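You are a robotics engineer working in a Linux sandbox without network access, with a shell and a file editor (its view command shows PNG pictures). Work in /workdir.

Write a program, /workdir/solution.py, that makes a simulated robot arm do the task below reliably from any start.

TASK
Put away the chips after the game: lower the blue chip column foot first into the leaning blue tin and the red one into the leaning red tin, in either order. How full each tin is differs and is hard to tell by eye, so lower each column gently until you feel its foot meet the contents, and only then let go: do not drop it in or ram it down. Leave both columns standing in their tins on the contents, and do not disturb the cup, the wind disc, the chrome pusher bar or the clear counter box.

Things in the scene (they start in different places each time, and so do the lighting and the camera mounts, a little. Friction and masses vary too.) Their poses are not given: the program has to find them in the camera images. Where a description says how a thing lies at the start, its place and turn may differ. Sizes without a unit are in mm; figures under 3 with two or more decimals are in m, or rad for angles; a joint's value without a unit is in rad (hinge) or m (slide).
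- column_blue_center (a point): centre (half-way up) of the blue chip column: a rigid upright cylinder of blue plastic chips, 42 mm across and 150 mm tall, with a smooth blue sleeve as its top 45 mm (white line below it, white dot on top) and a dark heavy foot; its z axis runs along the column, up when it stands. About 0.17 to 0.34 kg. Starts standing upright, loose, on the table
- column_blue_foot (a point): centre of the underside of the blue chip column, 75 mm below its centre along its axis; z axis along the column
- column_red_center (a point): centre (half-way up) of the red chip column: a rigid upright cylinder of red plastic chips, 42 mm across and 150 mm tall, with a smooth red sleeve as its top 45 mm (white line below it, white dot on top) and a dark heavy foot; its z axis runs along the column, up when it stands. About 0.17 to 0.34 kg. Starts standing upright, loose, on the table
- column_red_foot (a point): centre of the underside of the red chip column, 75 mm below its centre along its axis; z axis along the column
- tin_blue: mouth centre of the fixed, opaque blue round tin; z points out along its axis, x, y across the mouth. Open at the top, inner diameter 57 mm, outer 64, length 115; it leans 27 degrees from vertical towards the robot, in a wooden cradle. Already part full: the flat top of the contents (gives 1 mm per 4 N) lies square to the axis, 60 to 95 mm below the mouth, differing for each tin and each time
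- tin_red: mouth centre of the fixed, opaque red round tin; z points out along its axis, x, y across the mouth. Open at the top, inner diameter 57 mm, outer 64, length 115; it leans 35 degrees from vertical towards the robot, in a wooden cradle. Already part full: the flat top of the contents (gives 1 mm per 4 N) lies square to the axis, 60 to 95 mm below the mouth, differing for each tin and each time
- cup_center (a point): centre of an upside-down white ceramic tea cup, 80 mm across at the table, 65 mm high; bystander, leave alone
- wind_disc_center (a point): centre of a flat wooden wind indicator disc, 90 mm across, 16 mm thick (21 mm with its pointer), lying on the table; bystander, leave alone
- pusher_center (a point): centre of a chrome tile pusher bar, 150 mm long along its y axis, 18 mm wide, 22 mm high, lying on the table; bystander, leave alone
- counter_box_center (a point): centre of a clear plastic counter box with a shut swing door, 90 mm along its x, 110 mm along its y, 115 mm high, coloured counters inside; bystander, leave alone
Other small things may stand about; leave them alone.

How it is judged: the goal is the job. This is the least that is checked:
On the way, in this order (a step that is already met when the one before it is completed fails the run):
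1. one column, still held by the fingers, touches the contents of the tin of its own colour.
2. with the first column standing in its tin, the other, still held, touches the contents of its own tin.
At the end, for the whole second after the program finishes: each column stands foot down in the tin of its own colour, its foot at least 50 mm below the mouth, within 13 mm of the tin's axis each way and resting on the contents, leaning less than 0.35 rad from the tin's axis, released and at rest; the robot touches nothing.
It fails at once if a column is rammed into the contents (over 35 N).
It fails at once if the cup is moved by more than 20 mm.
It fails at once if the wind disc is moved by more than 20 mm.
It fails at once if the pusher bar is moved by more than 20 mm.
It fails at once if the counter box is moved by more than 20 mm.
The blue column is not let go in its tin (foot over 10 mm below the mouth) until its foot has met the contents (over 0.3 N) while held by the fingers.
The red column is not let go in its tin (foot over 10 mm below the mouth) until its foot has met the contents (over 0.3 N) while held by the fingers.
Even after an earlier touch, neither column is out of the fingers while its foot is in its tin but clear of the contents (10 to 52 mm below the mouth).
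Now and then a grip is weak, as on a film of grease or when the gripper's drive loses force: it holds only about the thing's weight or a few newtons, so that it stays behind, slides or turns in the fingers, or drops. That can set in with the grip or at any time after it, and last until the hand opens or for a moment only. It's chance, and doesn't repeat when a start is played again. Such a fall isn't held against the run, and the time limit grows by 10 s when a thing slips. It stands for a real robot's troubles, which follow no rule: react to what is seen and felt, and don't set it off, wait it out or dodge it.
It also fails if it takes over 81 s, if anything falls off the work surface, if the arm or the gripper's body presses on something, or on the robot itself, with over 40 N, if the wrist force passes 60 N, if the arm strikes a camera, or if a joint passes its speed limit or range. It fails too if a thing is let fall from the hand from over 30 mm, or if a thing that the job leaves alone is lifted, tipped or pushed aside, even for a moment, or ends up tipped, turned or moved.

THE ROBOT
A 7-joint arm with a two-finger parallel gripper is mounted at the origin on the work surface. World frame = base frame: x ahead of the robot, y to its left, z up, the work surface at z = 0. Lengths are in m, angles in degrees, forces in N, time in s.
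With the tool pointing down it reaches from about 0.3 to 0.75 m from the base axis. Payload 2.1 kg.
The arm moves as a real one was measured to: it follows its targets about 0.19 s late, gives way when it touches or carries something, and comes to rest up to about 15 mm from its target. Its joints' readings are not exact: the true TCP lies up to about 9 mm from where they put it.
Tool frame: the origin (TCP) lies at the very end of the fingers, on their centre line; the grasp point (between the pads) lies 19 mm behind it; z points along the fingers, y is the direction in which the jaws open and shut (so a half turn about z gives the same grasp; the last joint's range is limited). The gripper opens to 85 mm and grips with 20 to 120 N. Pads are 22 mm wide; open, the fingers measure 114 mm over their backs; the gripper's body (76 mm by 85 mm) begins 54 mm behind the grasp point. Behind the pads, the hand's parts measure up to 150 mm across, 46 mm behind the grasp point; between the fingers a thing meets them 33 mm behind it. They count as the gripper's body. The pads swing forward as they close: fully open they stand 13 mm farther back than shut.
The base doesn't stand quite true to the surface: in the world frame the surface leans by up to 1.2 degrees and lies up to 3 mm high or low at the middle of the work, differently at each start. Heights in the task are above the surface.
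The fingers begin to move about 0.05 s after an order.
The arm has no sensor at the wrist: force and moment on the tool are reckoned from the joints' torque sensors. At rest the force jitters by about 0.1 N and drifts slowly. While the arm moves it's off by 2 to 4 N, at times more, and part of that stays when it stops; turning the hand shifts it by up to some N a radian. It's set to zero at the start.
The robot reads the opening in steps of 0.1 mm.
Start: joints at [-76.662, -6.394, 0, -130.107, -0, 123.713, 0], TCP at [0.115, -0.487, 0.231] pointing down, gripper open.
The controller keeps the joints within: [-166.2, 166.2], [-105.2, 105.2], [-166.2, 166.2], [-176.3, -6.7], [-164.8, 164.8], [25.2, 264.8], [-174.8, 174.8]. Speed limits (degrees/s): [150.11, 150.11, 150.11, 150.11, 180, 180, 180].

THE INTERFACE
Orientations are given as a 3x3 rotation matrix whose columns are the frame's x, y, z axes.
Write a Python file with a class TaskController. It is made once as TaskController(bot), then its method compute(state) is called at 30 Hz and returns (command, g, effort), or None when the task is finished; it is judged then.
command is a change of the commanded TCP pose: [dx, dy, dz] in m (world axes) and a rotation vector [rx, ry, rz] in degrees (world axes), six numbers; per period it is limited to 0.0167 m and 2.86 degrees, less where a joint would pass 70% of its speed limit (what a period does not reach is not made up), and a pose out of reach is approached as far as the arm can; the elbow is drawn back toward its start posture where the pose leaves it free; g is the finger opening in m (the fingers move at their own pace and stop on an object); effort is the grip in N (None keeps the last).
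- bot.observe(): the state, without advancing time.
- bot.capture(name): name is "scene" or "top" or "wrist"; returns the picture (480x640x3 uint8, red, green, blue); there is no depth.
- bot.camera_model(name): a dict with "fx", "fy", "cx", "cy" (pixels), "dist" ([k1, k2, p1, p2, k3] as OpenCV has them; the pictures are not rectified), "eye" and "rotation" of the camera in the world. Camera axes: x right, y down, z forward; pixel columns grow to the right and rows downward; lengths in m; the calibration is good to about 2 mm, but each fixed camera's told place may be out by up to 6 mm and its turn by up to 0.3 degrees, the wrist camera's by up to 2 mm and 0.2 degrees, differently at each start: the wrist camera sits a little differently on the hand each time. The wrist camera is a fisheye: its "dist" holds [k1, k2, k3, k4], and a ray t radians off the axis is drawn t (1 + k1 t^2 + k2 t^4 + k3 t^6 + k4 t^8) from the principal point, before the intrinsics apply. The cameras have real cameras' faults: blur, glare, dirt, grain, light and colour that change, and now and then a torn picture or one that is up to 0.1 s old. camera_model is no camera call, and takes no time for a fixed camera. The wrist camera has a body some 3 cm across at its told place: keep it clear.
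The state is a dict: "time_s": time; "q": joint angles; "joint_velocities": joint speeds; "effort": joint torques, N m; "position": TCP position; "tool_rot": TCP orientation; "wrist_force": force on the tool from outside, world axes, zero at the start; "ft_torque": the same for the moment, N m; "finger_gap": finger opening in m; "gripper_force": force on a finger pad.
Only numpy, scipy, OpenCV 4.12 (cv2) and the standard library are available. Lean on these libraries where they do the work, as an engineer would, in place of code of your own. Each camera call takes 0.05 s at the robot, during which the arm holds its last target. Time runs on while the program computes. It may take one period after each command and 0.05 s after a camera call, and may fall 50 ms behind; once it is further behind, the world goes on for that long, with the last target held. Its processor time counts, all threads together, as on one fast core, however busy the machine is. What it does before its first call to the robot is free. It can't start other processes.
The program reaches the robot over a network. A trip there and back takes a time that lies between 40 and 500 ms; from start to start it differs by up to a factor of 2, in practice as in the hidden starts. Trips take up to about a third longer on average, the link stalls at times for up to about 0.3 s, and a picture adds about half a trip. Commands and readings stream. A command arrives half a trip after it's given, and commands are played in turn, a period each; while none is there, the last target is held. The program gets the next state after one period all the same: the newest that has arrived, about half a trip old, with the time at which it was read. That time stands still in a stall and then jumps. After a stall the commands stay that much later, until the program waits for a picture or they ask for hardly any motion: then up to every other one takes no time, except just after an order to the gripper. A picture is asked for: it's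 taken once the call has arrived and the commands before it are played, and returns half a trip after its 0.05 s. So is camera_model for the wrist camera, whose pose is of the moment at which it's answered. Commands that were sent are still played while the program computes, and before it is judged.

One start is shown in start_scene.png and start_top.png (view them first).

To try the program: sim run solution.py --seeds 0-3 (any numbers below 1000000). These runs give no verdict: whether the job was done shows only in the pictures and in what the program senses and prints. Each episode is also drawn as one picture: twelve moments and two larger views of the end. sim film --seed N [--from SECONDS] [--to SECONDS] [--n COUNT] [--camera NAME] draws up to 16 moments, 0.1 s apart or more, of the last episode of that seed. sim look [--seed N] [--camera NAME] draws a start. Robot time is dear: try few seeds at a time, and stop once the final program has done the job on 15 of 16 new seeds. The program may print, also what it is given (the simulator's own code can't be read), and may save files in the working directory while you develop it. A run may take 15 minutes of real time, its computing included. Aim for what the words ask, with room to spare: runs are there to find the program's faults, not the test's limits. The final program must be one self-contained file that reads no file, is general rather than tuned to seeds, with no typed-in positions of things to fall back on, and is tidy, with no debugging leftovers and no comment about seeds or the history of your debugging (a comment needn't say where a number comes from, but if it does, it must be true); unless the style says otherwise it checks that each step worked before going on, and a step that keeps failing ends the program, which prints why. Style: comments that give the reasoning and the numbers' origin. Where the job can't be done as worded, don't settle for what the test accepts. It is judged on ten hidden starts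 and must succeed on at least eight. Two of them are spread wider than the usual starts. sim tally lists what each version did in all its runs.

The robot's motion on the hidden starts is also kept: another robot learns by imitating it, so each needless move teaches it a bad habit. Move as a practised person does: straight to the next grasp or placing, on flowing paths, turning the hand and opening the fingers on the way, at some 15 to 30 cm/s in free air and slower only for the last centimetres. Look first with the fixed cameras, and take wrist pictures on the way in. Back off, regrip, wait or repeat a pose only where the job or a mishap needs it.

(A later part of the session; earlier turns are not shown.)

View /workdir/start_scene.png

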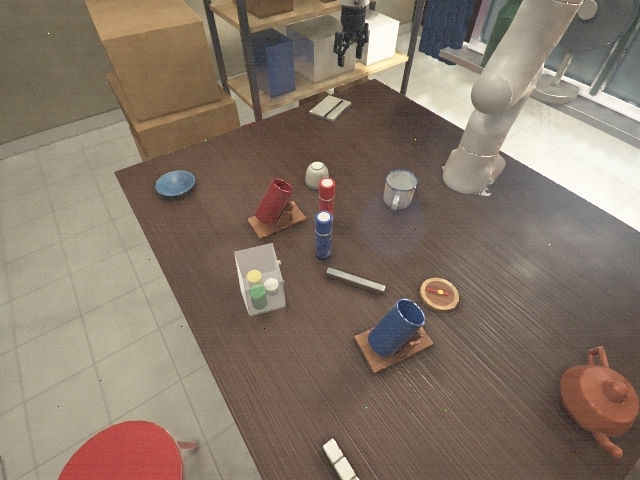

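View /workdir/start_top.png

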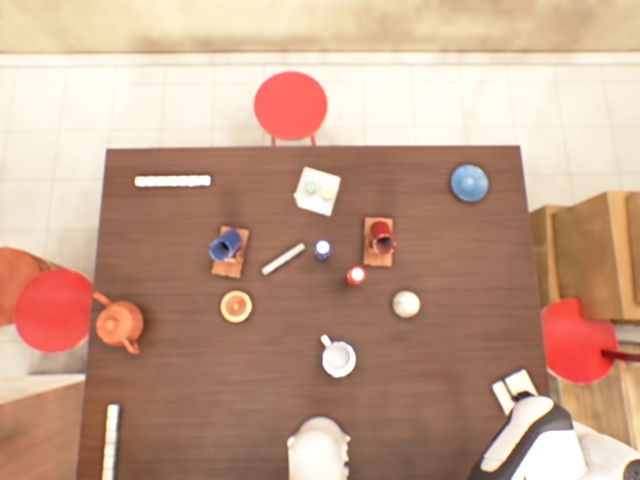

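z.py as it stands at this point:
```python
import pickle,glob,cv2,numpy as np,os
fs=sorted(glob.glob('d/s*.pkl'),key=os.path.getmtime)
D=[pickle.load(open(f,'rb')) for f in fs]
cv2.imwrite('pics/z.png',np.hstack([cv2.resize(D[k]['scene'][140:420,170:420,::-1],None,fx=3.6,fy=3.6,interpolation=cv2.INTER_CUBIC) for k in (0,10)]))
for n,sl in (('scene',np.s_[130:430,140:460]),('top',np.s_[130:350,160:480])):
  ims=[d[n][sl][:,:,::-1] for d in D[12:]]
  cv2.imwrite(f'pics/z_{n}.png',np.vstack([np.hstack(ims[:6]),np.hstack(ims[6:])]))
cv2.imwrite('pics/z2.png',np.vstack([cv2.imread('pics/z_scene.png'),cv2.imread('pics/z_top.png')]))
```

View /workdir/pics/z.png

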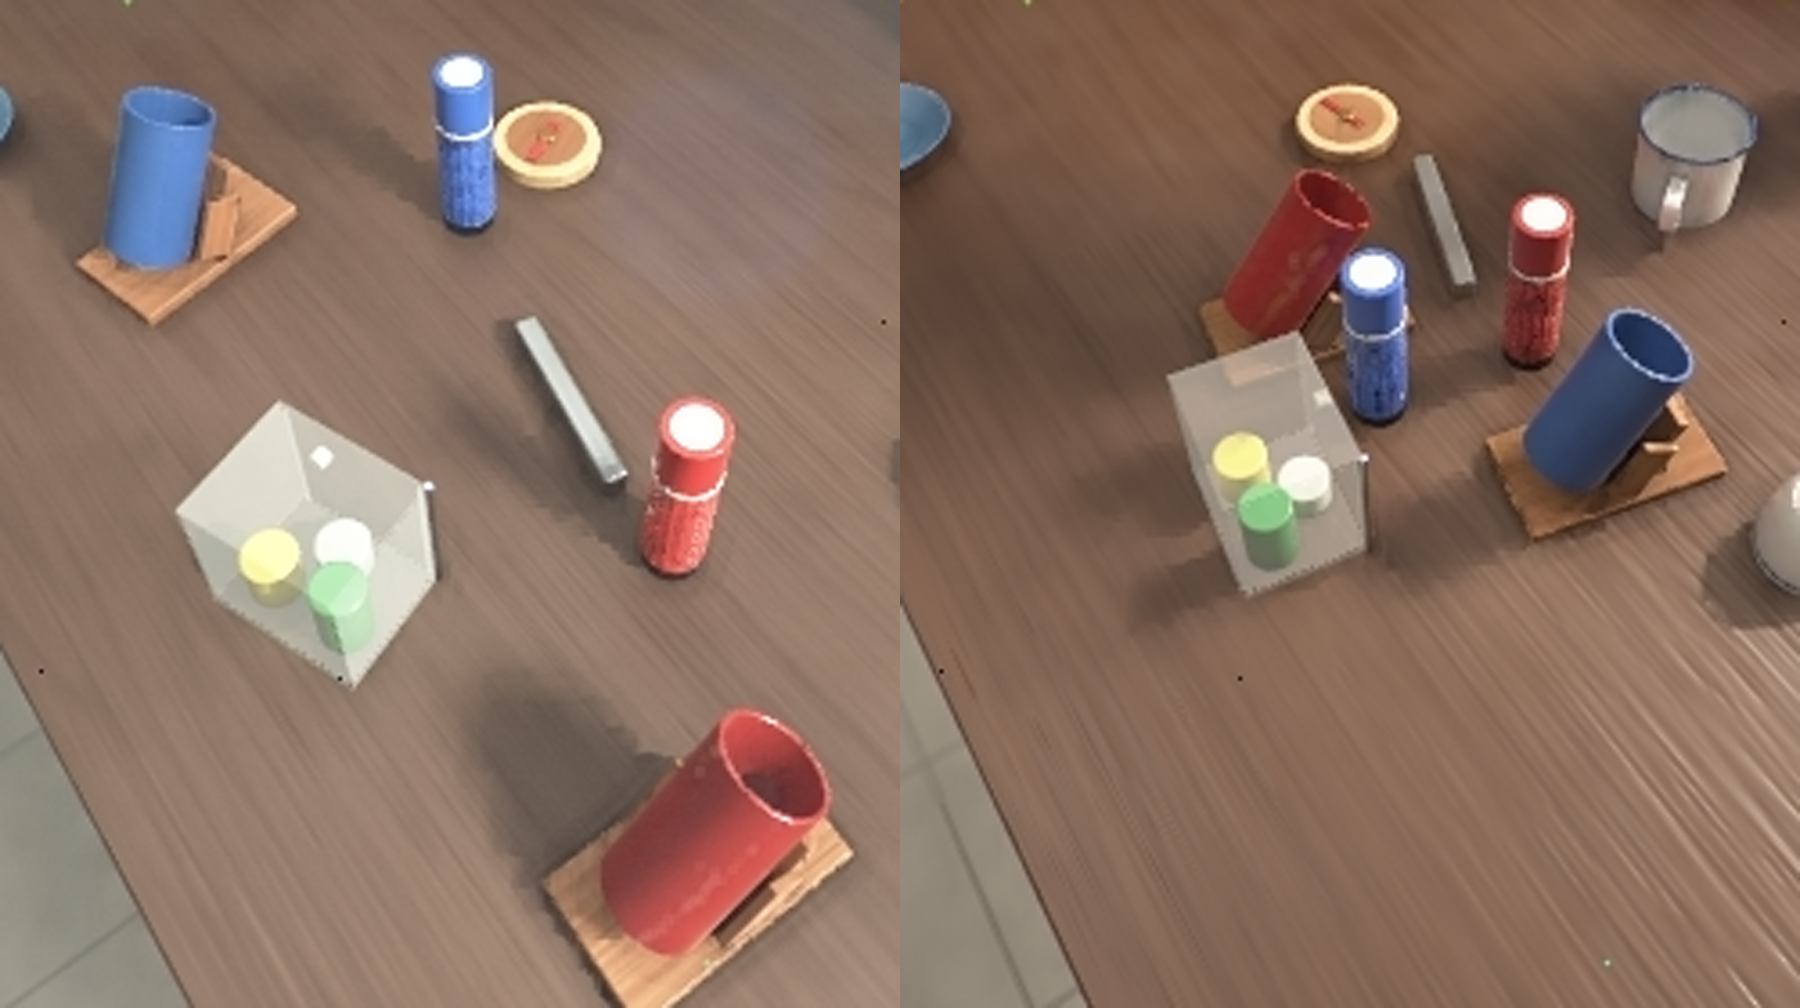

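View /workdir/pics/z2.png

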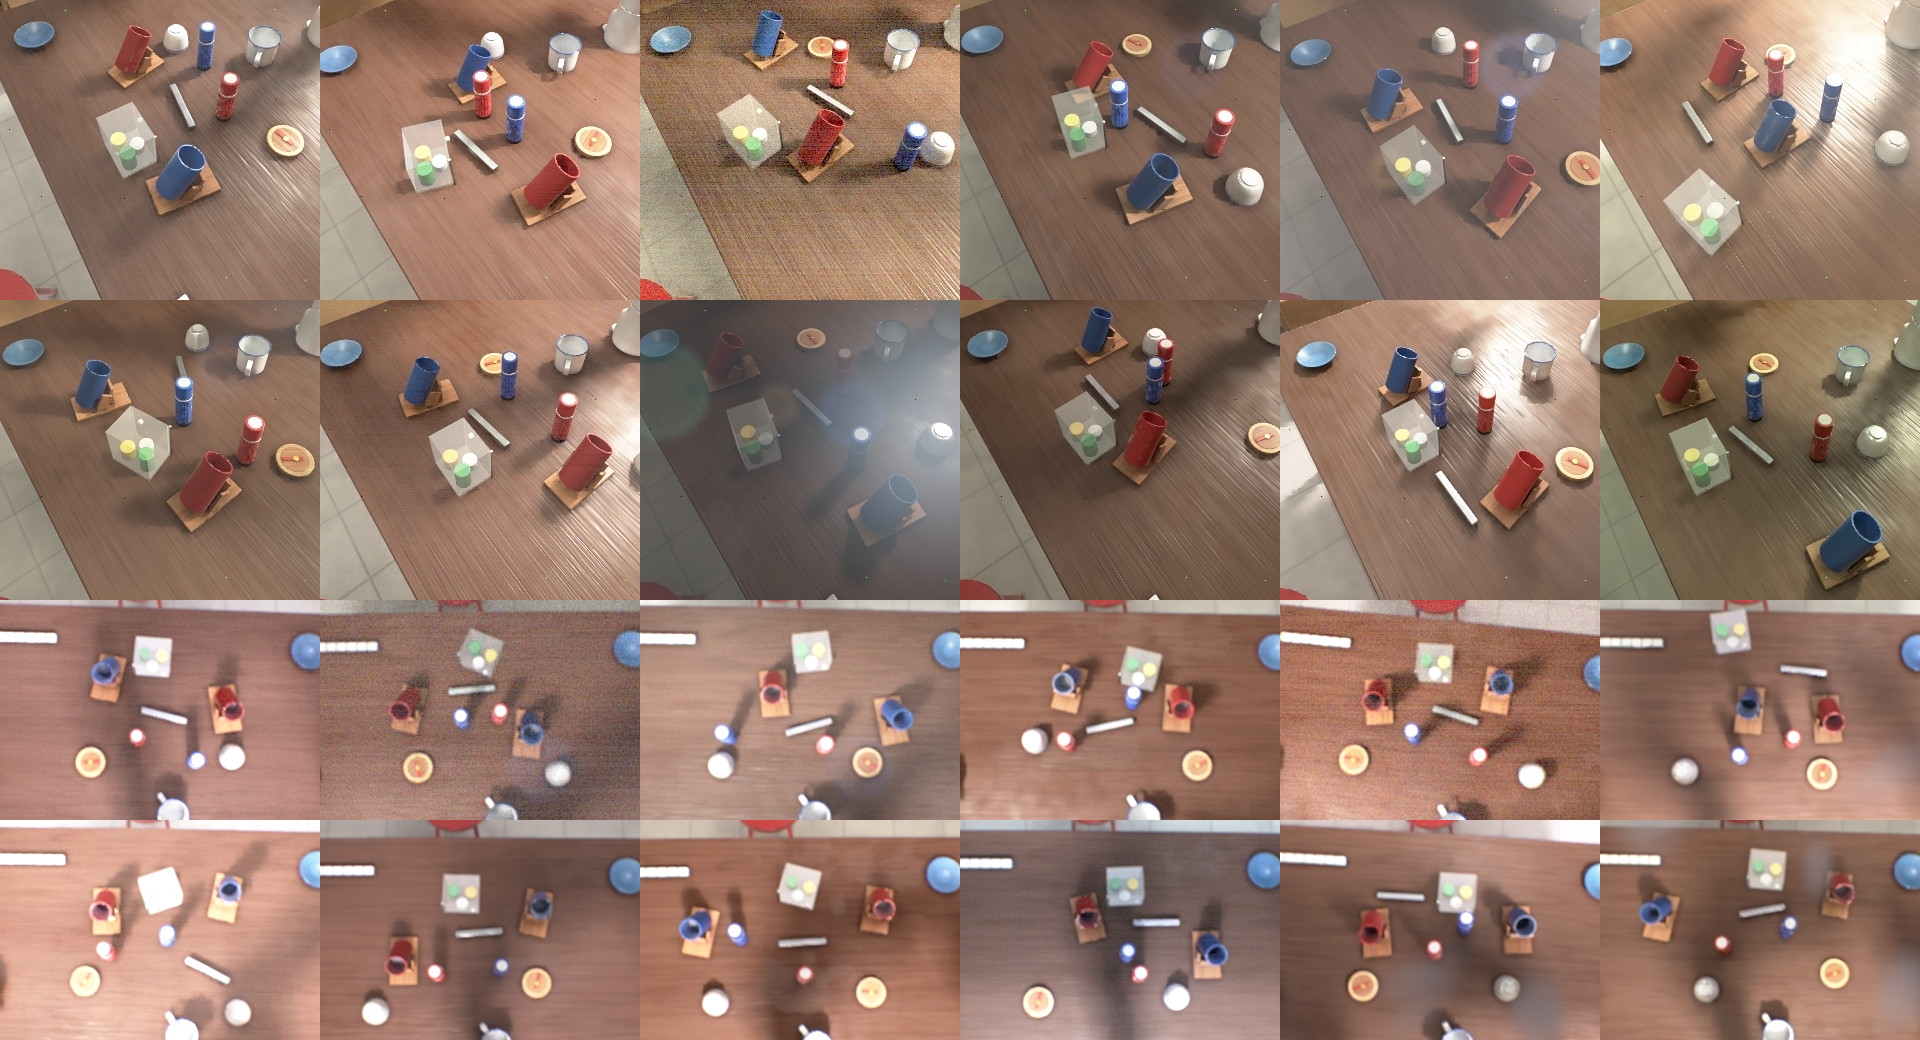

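```bash
cd /workdir; cat > z.py <<'E'
import pickle,glob,cv2,numpy as np,os,time
fs=sorted(glob.glob('d/s*.pkl'),key=os.path.getmtime)
D=[pickle.load(open(f,'rb')) for f in fs]
def maps(im):
    f=cv2.GaussianBlur(im.astype(np.float32),(0,0),1.0)
    sm=cv2.resize(im,None,fx=.25,fy=.25,interpolation=cv2.INTER_AREA)
    bg=cv2.resize(cv2.medianBlur(sm,25),(640,480)).astype(np.float32)
    def ch(x):
        s=x.sum(2)/3+30
        return (x[...,0]-x[...,1])/s,(x[...,2]-x[...,1])/s
    a,b=ch(f); a0,b0=ch(bg); a-=a0;b-=b0
    return np.minimum(a,a+1.5*b), np.minimum(b-a,2*b)/1.5
o=[]
for n,sl in (('scene',np.s_[130:430,140:460]),('top',np.s_[130:350,160:480])):
  ims=[]
  for k in (1,3,4,7,8,10,14,17,18,20,21,23):
    t=time.time();r,b=maps(D[k][n]);t=time.time()-t
    ims.append(np.clip(np.dstack([b,0*b,r])*700,0,255)[sl].astype(np.uint8))
  o.append(np.vstack([np.hstack(ims[:6]),np.hstack(ims[6:])]))
print(t)
cv2.imwrite('pics/z2.png',np.vstack(o))
E
python3 z.py
```

View /workdir/pics/z2.png

```text
0.013267040252685547
```

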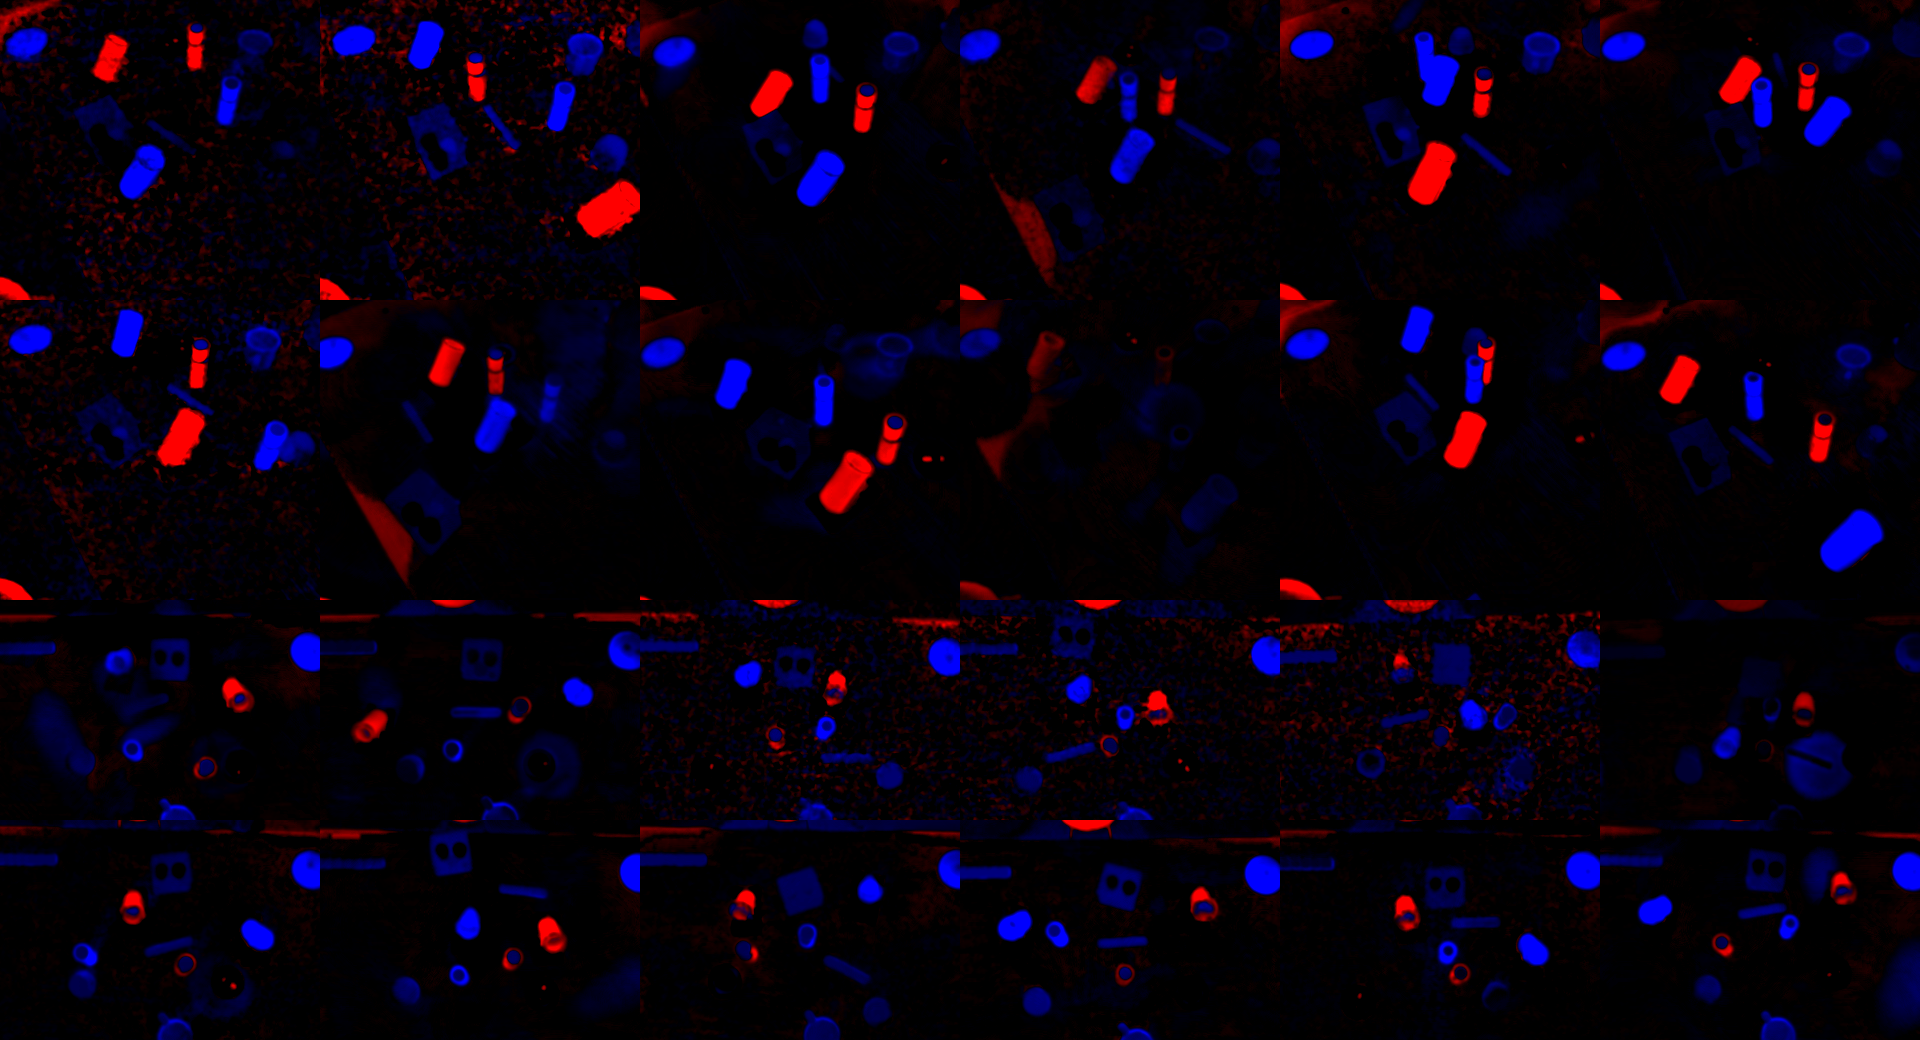

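```bash
cd /workdir; cat > p_vis.py <<'E'
import cv2
import numpy as np
from scipy.optimize import least_squares
from scipy.spatial.transform import Rotation

UP = np.array([0.0, 0.0, 1.0])
COL_R, COL_L, SLEEVE = 0.021, 0.150, 0.045
TIN_R, TIN_BORE, TIN_L = 0.032, 0.0285, 0.115
LEAN = {"blue": np.radians(27), "red": np.radians(35)}
MOUTH_Z = {"blue": 0.122, "red": 0.118}

def unit(v):
    return v / (np.linalg.norm(v, axis=-1, keepdims=True) + 1e-12)

def dot(a, b):
    return (a * b).sum(-1, keepdims=True)

class View:
    def __init__(self, image, model, fisheye=False):
        self.image, self.model, self.fisheye = image, model, fisheye
        self.eye, self.rot = np.array(model["eye"]), np.array(model["rotation"])
        smooth = cv2.GaussianBlur(image.astype(np.float32), (0, 0), 1.0)
        small = cv2.resize(image, None, fx=0.25, fy=0.25, interpolation=cv2.INTER_AREA)
        table = cv2.resize(cv2.medianBlur(small, 101 if fisheye else 25), image.shape[1::-1]).astype(np.float32)
        def chroma(im):
            r, g, b = cv2.split(im)
            level = (r + g + b) / 3 + 30
            return (r - g) / level, (b - g) / level
        (a, b), (a0, b0) = chroma(smooth), chroma(table)
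        a, b = a - a0, b - b0
        self.maps = {"red": np.minimum(a, a + 1.5 * b), "blue": np.minimum(b - a, 2 * b) / 1.5,
                     "white": np.log(np.minimum(np.minimum(smooth[..., 0], smooth[..., 1]), smooth[..., 2]) + 30)}

    def project(self, points):
        m, k = self.model, self.model["dist"]
        c = (points - self.eye) @ self.rot
        x, y, z = c[..., 0], c[..., 1], c[..., 2]
        if self.fisheye:
            r = np.hypot(x, y) + 1e-12
            t = np.arctan2(r, z)
            s = t * np.polyval([*k[::-1], 1], t * t) / r
        else:
            s = np.polyval([k[4], k[1], k[0], 1], np.minimum((x * x + y * y) / (z * z), 1.5)) / z
        return np.stack([m["fx"] * x * s + m["cx"], m["fy"] * y * s + m["cy"]], -1)

    def sample(self, name, pixels):
        flat = pixels.reshape(len(pixels), -1, 2).astype(np.float32)
        return cv2.remap(self.maps[name], flat, None, cv2.INTER_LINEAR, borderMode=cv2.BORDER_REPLICATE).reshape(pixels.shape[:-1])

def outline(eye, top, axis, radius, length, n):
    top, axis = top[..., None, :], axis[..., None, :]
    along = dot(eye - top, axis)
    across = eye - top - along * axis
    u = unit(across); v = np.cross(axis, u)
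    graze = np.arccos(np.minimum(radius / (np.linalg.norm(across, axis=-1, keepdims=True) + 1e-9), 1))
    s = ((np.arange(n) + 0.5) / n)[:, None]
    points, tangents, outs = [], [], []
    for shift, seen in ((0.0, along > 0), (length, along < -length)):
        angle = np.where(seen, graze + s * 2 * (np.pi - graze), graze * (2 * s - 1))
        radial = np.cos(angle) * u + np.sin(angle) * v
        points.append(top - shift * axis + radius * radial)
        tangents.append(np.cross(axis, radial))
        outs.append(radial + (axis if shift == 0 else -axis))
    for side in (-1, 1):
        radial = np.cos(graze) * u + side * np.sin(graze) * v + 0 * s
        points.append(top - s * length * axis + radius * radial)
        tangents.append(axis + 0 * radial)
        outs.append(radial)
    points, tangents, outs = (np.concatenate(x, -2) for x in (points, tangents, outs))
    normals = unit(np.cross(tangents, points - eye))
    return points, normals * np.sign(dot(normals, outs))

def circle(eye, centre, axis, radius, n):
    centre, axis = centre[..., None, :], axis[..., None, :]
    u = unit(np.cross(axis, [0.3, 0.9, 0.1]))
    angle = np.linspace(0, 2 * np.pi, n, endpoint=False)[:, None]
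    radial = np.cos(angle) * u + np.sin(angle) * np.cross(axis, u)
    return centre + radius * radial, radial

def tin_axis(colour, heading):
    s, c = np.sin(LEAN[colour]), np.cos(LEAN[colour])
    return np.stack([-s * np.cos(heading), -s * np.sin(heading), c + 0 * heading], -1)

def contrast(view, name, points, normals, step, scale):
    d = view.sample(name, view.project(points - step * normals)) - view.sample(name, view.project(points + step * normals))
    return np.tanh(d / scale).mean(-1)

def grid(step, z):
    x, y = np.meshgrid(np.arange(0.25, 0.80, step), np.arange(-0.48, 0.48, step))
    return np.column_stack([x.ravel(), y.ravel(), np.full(x.size, z)])

def best(values, count):
    return np.argsort(-values)[:count]

def search_tin(views, colour):
    mouths = grid(0.007, MOUTH_Z[colour])
    middle = mouths - 0.06 * tin_axis(colour, np.array(0.0))
    tint = sum(np.tanh(v.sample(colour, v.project(middle)) / 0.15) for v in views)
    mouths = mouths[best(tint, 500)]
    headings = np.radians([-30, -10, 10, 30])
    mouths, headings = np.repeat(mouths, 4, 0), np.tile(headings, len(mouths))
    axes = tin_axis(colour, headings)
    score = sum(contrast(v, colour, *outline(v.eye, mouths, axes, TIN_R, TIN_L, 5), 0.009, 0.12) for v in views)
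    i = score.argmax()
    return mouths[i], headings[i], score[i] / len(views)

def search_column(views, colour):
    tops = grid(0.005, COL_L)
    spot = sum(v.sample("white", v.project(tops)) - cv2.remap(cv2.blur(v.maps["white"], (17, 17)), v.project(tops)[:, None].astype(np.float32), None, cv2.INTER_LINEAR)[:, 0] for v in views)
    tops = tops[best(spot, 1500)]
    axes = np.tile(UP, (len(tops), 1))
    white = [contrast(v, "white", *circle(v.eye, tops, axes, 0.015, 8), 0.009, 0.25) for v in views]
    tint = [contrast(v, colour, *outline(v.eye, tops, axes, COL_R, COL_L - 0.01, 5), 0.005, 0.12) for v in views]
    score = (np.min(white, 0) + np.mean(tint, 0) * 2) / 2
    i = score.argmax()
    far = np.linalg.norm(tops - tops[i], axis=1) > 0.03
    return tops[i], score[i], score[far].max()

def edges(view, name, points, normals, reach):
    pixels = view.project(points)
    n = unit(view.project(points + 1e-4 * normals) - pixels)
    steps = np.arange(-reach - 1, reach + 1.01, 0.5)
    profile = view.sample(name, pixels[:, None] + steps[:, None] * n[:, None])
    fall = profile[:, :-4] - profile[:, 4:]
    steps = steps[2:-2]
    i = (fall * (1 - 0.5 * (steps / reach) ** 2)).argmax(1)
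    peak = fall[np.arange(len(i)), i]
    w = np.maximum(fall - 0.5 * peak[:, None], 0) * (np.abs(steps - steps[i][:, None]) <= 2) + 1e-12
    offset = (w * steps).sum(1) / w.sum(1)
    weight = np.clip(peak / max(np.percentile(peak, 70), 0.01), 0, 1) ** 2
    weight *= (pixels > 4).all(1) & (pixels < np.array(view.image.shape[1::-1]) - 5).all(1)
    return pixels + offset[:, None] * n, n, weight

def fit(contours, start, spread, reaches):
    start, spread = np.array(start, float), np.array(spread, float)
    x = np.zeros(len(start))
    for reach in reaches:
        found = [edges(v, name, p, n, reach) for v, name, p, n in contours(start + x * spread)]
        def misses(x):
            return [((v.project(p) - e) * n).sum(1) for (v, _, p, _), (e, n, _) in zip(contours(start + x * spread), found)]
        weight = np.concatenate([f[2] for f in found])
        miss = np.concatenate(misses(x))
        jac = np.column_stack([(np.concatenate(misses(x + d)) - miss) / 1e-3 for d in 1e-3 * np.eye(len(x))])
        x0 = x
        x = least_squares(lambda x: np.r_[weight * (miss + jac @ (x - x0)), x], x0,
                          jac=lambda x: np.vstack([weight[:, None] * jac, np.eye(len(x))]),
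                          loss="cauchy", f_scale=max(0.2 * reach, 0.8), max_nfev=10).x
    miss = miss + jac @ (x - x0)
    return start + x * spread, float(np.mean((np.abs(miss) < 1.5) & (weight > 0.25)))
E
cat > t1.py <<'E'
from p_vis import *
import pickle,glob,os,time
fs=sorted(glob.glob('d/s*.pkl'),key=os.path.getmtime)
D=[pickle.load(open(f,'rb')) for f in fs]
np.set_printoptions(precision=3,suppress=True,linewidth=200)
ims=[];Z=[]
for k,d in enumerate(D):
    t=time.time()
    V=[View(d[n],d[n+'_m']) for n in ('scene','top')]
    im=cv2.resize(d['scene'][:,:,::-1],None,fx=1,fy=1); z=[]
    for c in ('blue','red'):
        m,h,s=search_tin(V,c)
        con=lambda x:[(v,c,*outline(v.eye,x[:3],tin_axis(c,x[3]),TIN_R,TIN_L,12)) for v in V]
        x,q=fit(con,[*m,h],[.01,.01,.01,.3],(5,3,2))
        p,s2,s3=search_column(V,c)
        print(k,c,x[:3],round(np.degrees(x[3])),round(np.degrees(np.arctan2(x[1],x[0]))),np.array([s,q]),p,np.array([s2,s3]))
        z.append(x[2])
        for u in np.vstack([V[0].project(con(x)[0][2])[::2],V[0].project(p[None])]): cv2.circle(im,tuple(np.round(u).astype(int)),1,(0,255,0) if c=='red' else (0,255,255),-1)
    ims.append(im[130:410,140:460]);Z.append(z)
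print(time.time()-t,np.mean(Z,0),np.std(Z,0))
cv2.imwrite('pics/z.png',np.vstack([np.hstack(ims[i:i+6]) for i in range(0,24,6)]))
E
python3 t1.py
```

View /workdir/pics/z.png

```text
0 blue [ 0.655 -0.274  0.124] 11 -23 [0.998 1.   ] [ 0.485 -0.16   0.15 ] [1.125 0.506]
0 red [0.642 0.316 0.116] -6 26 [0.948 0.771] [0.55 0.16 0.15] [0.956 0.388]
1 blue [0.704 0.123 0.149] -19 10 [0.839 0.833] [0.45  0.065 0.15 ] [1.078 0.6  ]
1 red [ 0.586 -0.243  0.129] 10 -23 [0.878 0.802] [ 0.395 -0.13   0.15 ] [0.681 0.523]
2 blue [ 0.542 -0.21   0.118] 0 -21 [0.998 1.   ] [0.54  0.055 0.15 ] [1.406 0.663]
2 red [0.644 0.08  0.112] -7 7 [0.937 0.885] [ 0.435 -0.08   0.15 ] [0.853 0.464]
3 blue [ 0.6   -0.303  0.123] -4 -27 [0.998 0.927] [0.45 0.07 0.15] [1.016 0.76 ]
3 red [0.493 0.329 0.122] -12 34 [0.972 0.833] [ 0.565 -0.13   0.15 ] [0.721 0.405]
4 blue [0.666 0.16  0.129] -8 14 [0.991 0.969] [ 0.52 -0.08  0.15] [1.309 0.804]
4 red [ 0.618 -0.102  0.116] -21 -9 [0.965 0.823] [0.485 0.06  0.15 ] [1.01  0.581]
5 blue [0.602 0.258 0.123] -9 23 [0.998 1.   ] [ 0.44  -0.075  0.15 ] [1.262 0.623]
5 red [ 0.537 -0.233  0.122] -12 -23 [0.966 0.771] [0.38 0.18 0.15] [0.884 0.589]
6 blue [ 0.547 -0.143  0.125] -8 -15 [0.995 0.99 ] [0.48  0.115 0.15 ] [1.36  0.842]
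6 red [0.601 0.221 0.121] 12 20 [0.858 0.812] [ 0.44  -0.075  0.15 ] [0.655 0.465]
7 blue [0.626 0.113 0.12 ] -4 10 [0.988 0.99 ] [ 0.56  -0.025  0.15 ] [1.325 0.621]
7 red [ 0.562 -0.124  0.117] -5 -12 [0.828 0.688] [0.465 0.015 0.15 ] [0.593 0.42 ]
8 blue [ 0.536 -0.097  0.131] 5 -10 [0.904 0.896] [ 0.55 -0.19  0.15] [0.838 0.811]
8 red [0.691 0.094 0.114] 27 8 [0.792 0.729] [0.715 0.115 0.15 ] [0.56  0.537]
9 blue [0.592 0.244 0.119] 10 22 [0.996 1.   ] [ 0.57 -0.04  0.15] [1.288 0.702]
9 red [ 0.602 -0.276  0.111] 7 -25 [0.874 0.719] [ 0.47  -0.035  0.15 ] [0.723 0.525]
10 blue [0.451 0.115 0.119] -13 14 [0.976 0.99 ] [ 0.57  -0.025  0.15 ] [0.866 0.497]
10 red [ 0.548 -0.112  0.118] -14 -12 [0.912 0.875] [ 0.45  -0.005  0.15 ] [0.723 0.296]
11 blue [ 0.602 -0.111  0.133] -13 -10 [0.996 1.   ] [0.53 0.15 0.15] [1.23  0.612]
11 red [0.502 0.346 0.117] -11 35 [0.993 0.969] [ 0.48  -0.035  0.15 ] [0.789 0.399]
12 blue [0.654 0.164 0.122] -8 14 [0.998 1.   ] [ 0.405 -0.11   0.15 ] [1.015 0.625]
12 red [ 0.549 -0.231  0.114] 14 -23 [0.99  0.854] [0.465 0.05  0.15 ] [1.066 0.525]
13 blue [ 0.489 -0.141  0.133] -11 -16 [0.972 0.938] [0.54 0.06 0.15] [1.253 0.581]
13 red [0.561 0.243 0.128] -16 23 [0.935 0.833] [ 0.55  -0.055  0.15 ] [1.042 0.514]
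14 blue [ 0.524 -0.299  0.125] 9 -30 [0.999 1.   ] [0.475 0.215 0.15 ] [1.232 0.754]
14 red [0.593 0.077 0.116] 8 7 [0.958 0.854] [ 0.445 -0.08   0.15 ] [0.723 0.558]
15 blue [0.628 0.184 0.129] -8 16 [0.991 1.   ] [ 0.6  -0.02  0.15] [1.258 0.523]
15 red [ 0.556 -0.162  0.117] -6 -16 [0.99  0.865] [0.46 0.17 0.15] [0.959 0.509]
16 blue [ 0.67  -0.164  0.115] -5 -14 [0.99  0.948] [0.505 0.09  0.15 ] [1.183 0.684]
16 red [0.58  0.215 0.107] 8 20 [0.87  0.729] [ 0.455 -0.105  0.15 ] [0.713 0.325]
17 blue [0.567 0.053 0.126] -6 5 [0.933 0.906] [0.435 0.075 0.15 ] [0.705 0.541]
17 red [ 0.529 -0.205  0.113] 12 -21 [0.915 0.688] [ 0.49 -0.07  0.15] [0.699 0.636]
18 blue [ 0.662 -0.185  0.13 ] -15 -16 [0.997 0.99 ] [ 0.535 -0.005  0.15 ] [1.006 0.788]
18 red [0.596 0.189 0.118] 5 18 [0.961 0.792] [0.48 0.17 0.15] [0.707 0.402]
19 blue [ 0.639 -0.182  0.131] -18 -16 [0.989 1.   ] [ 0.47  -0.065  0.15 ] [1.36  0.652]
19 red [0.468 0.234 0.127] 4 27 [0.944 0.844] [0.445 0.115 0.15 ] [0.94  0.363]
20 blue [0.587 0.302 0.143] -9 27 [0.722 0.885] [0.575 0.17  0.15 ] [0.853 0.392]
20 red [ 0.638 -0.249  0.14 ] -17 -21 [0.506 0.698] [ 0.45 -0.03  0.15] [0.429 0.366]
21 blue [ 0.479 -0.294  0.131] -4 -32 [0.999 1.   ] [ 0.495 -0.035  0.15 ] [1.341 0.682]
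21 red [0.587 0.078 0.12 ] 14 8 [0.952 0.823] [ 0.425 -0.065  0.15 ] [0.935 0.345]
22 blue [ 0.586 -0.23   0.122] 5 -21 [0.993 1.   ] [ 0.595 -0.055  0.15 ] [1.211 0.671]
22 red [0.532 0.218 0.114] 6 22 [0.995 0.906] [0.51 0.03 0.15] [0.867 0.561]
23 blue [0.587 0.331 0.123] -11 29 [0.999 1.   ] [ 0.565 -0.085  0.15 ] [1.391 0.614]
23 red [ 0.662 -0.245  0.122] -15 -20 [0.895 0.844] [0.5  0.11 0.15] [1.077 0.441]
0.08097338676452637 [0.127 0.119] [0.008 0.007]
```

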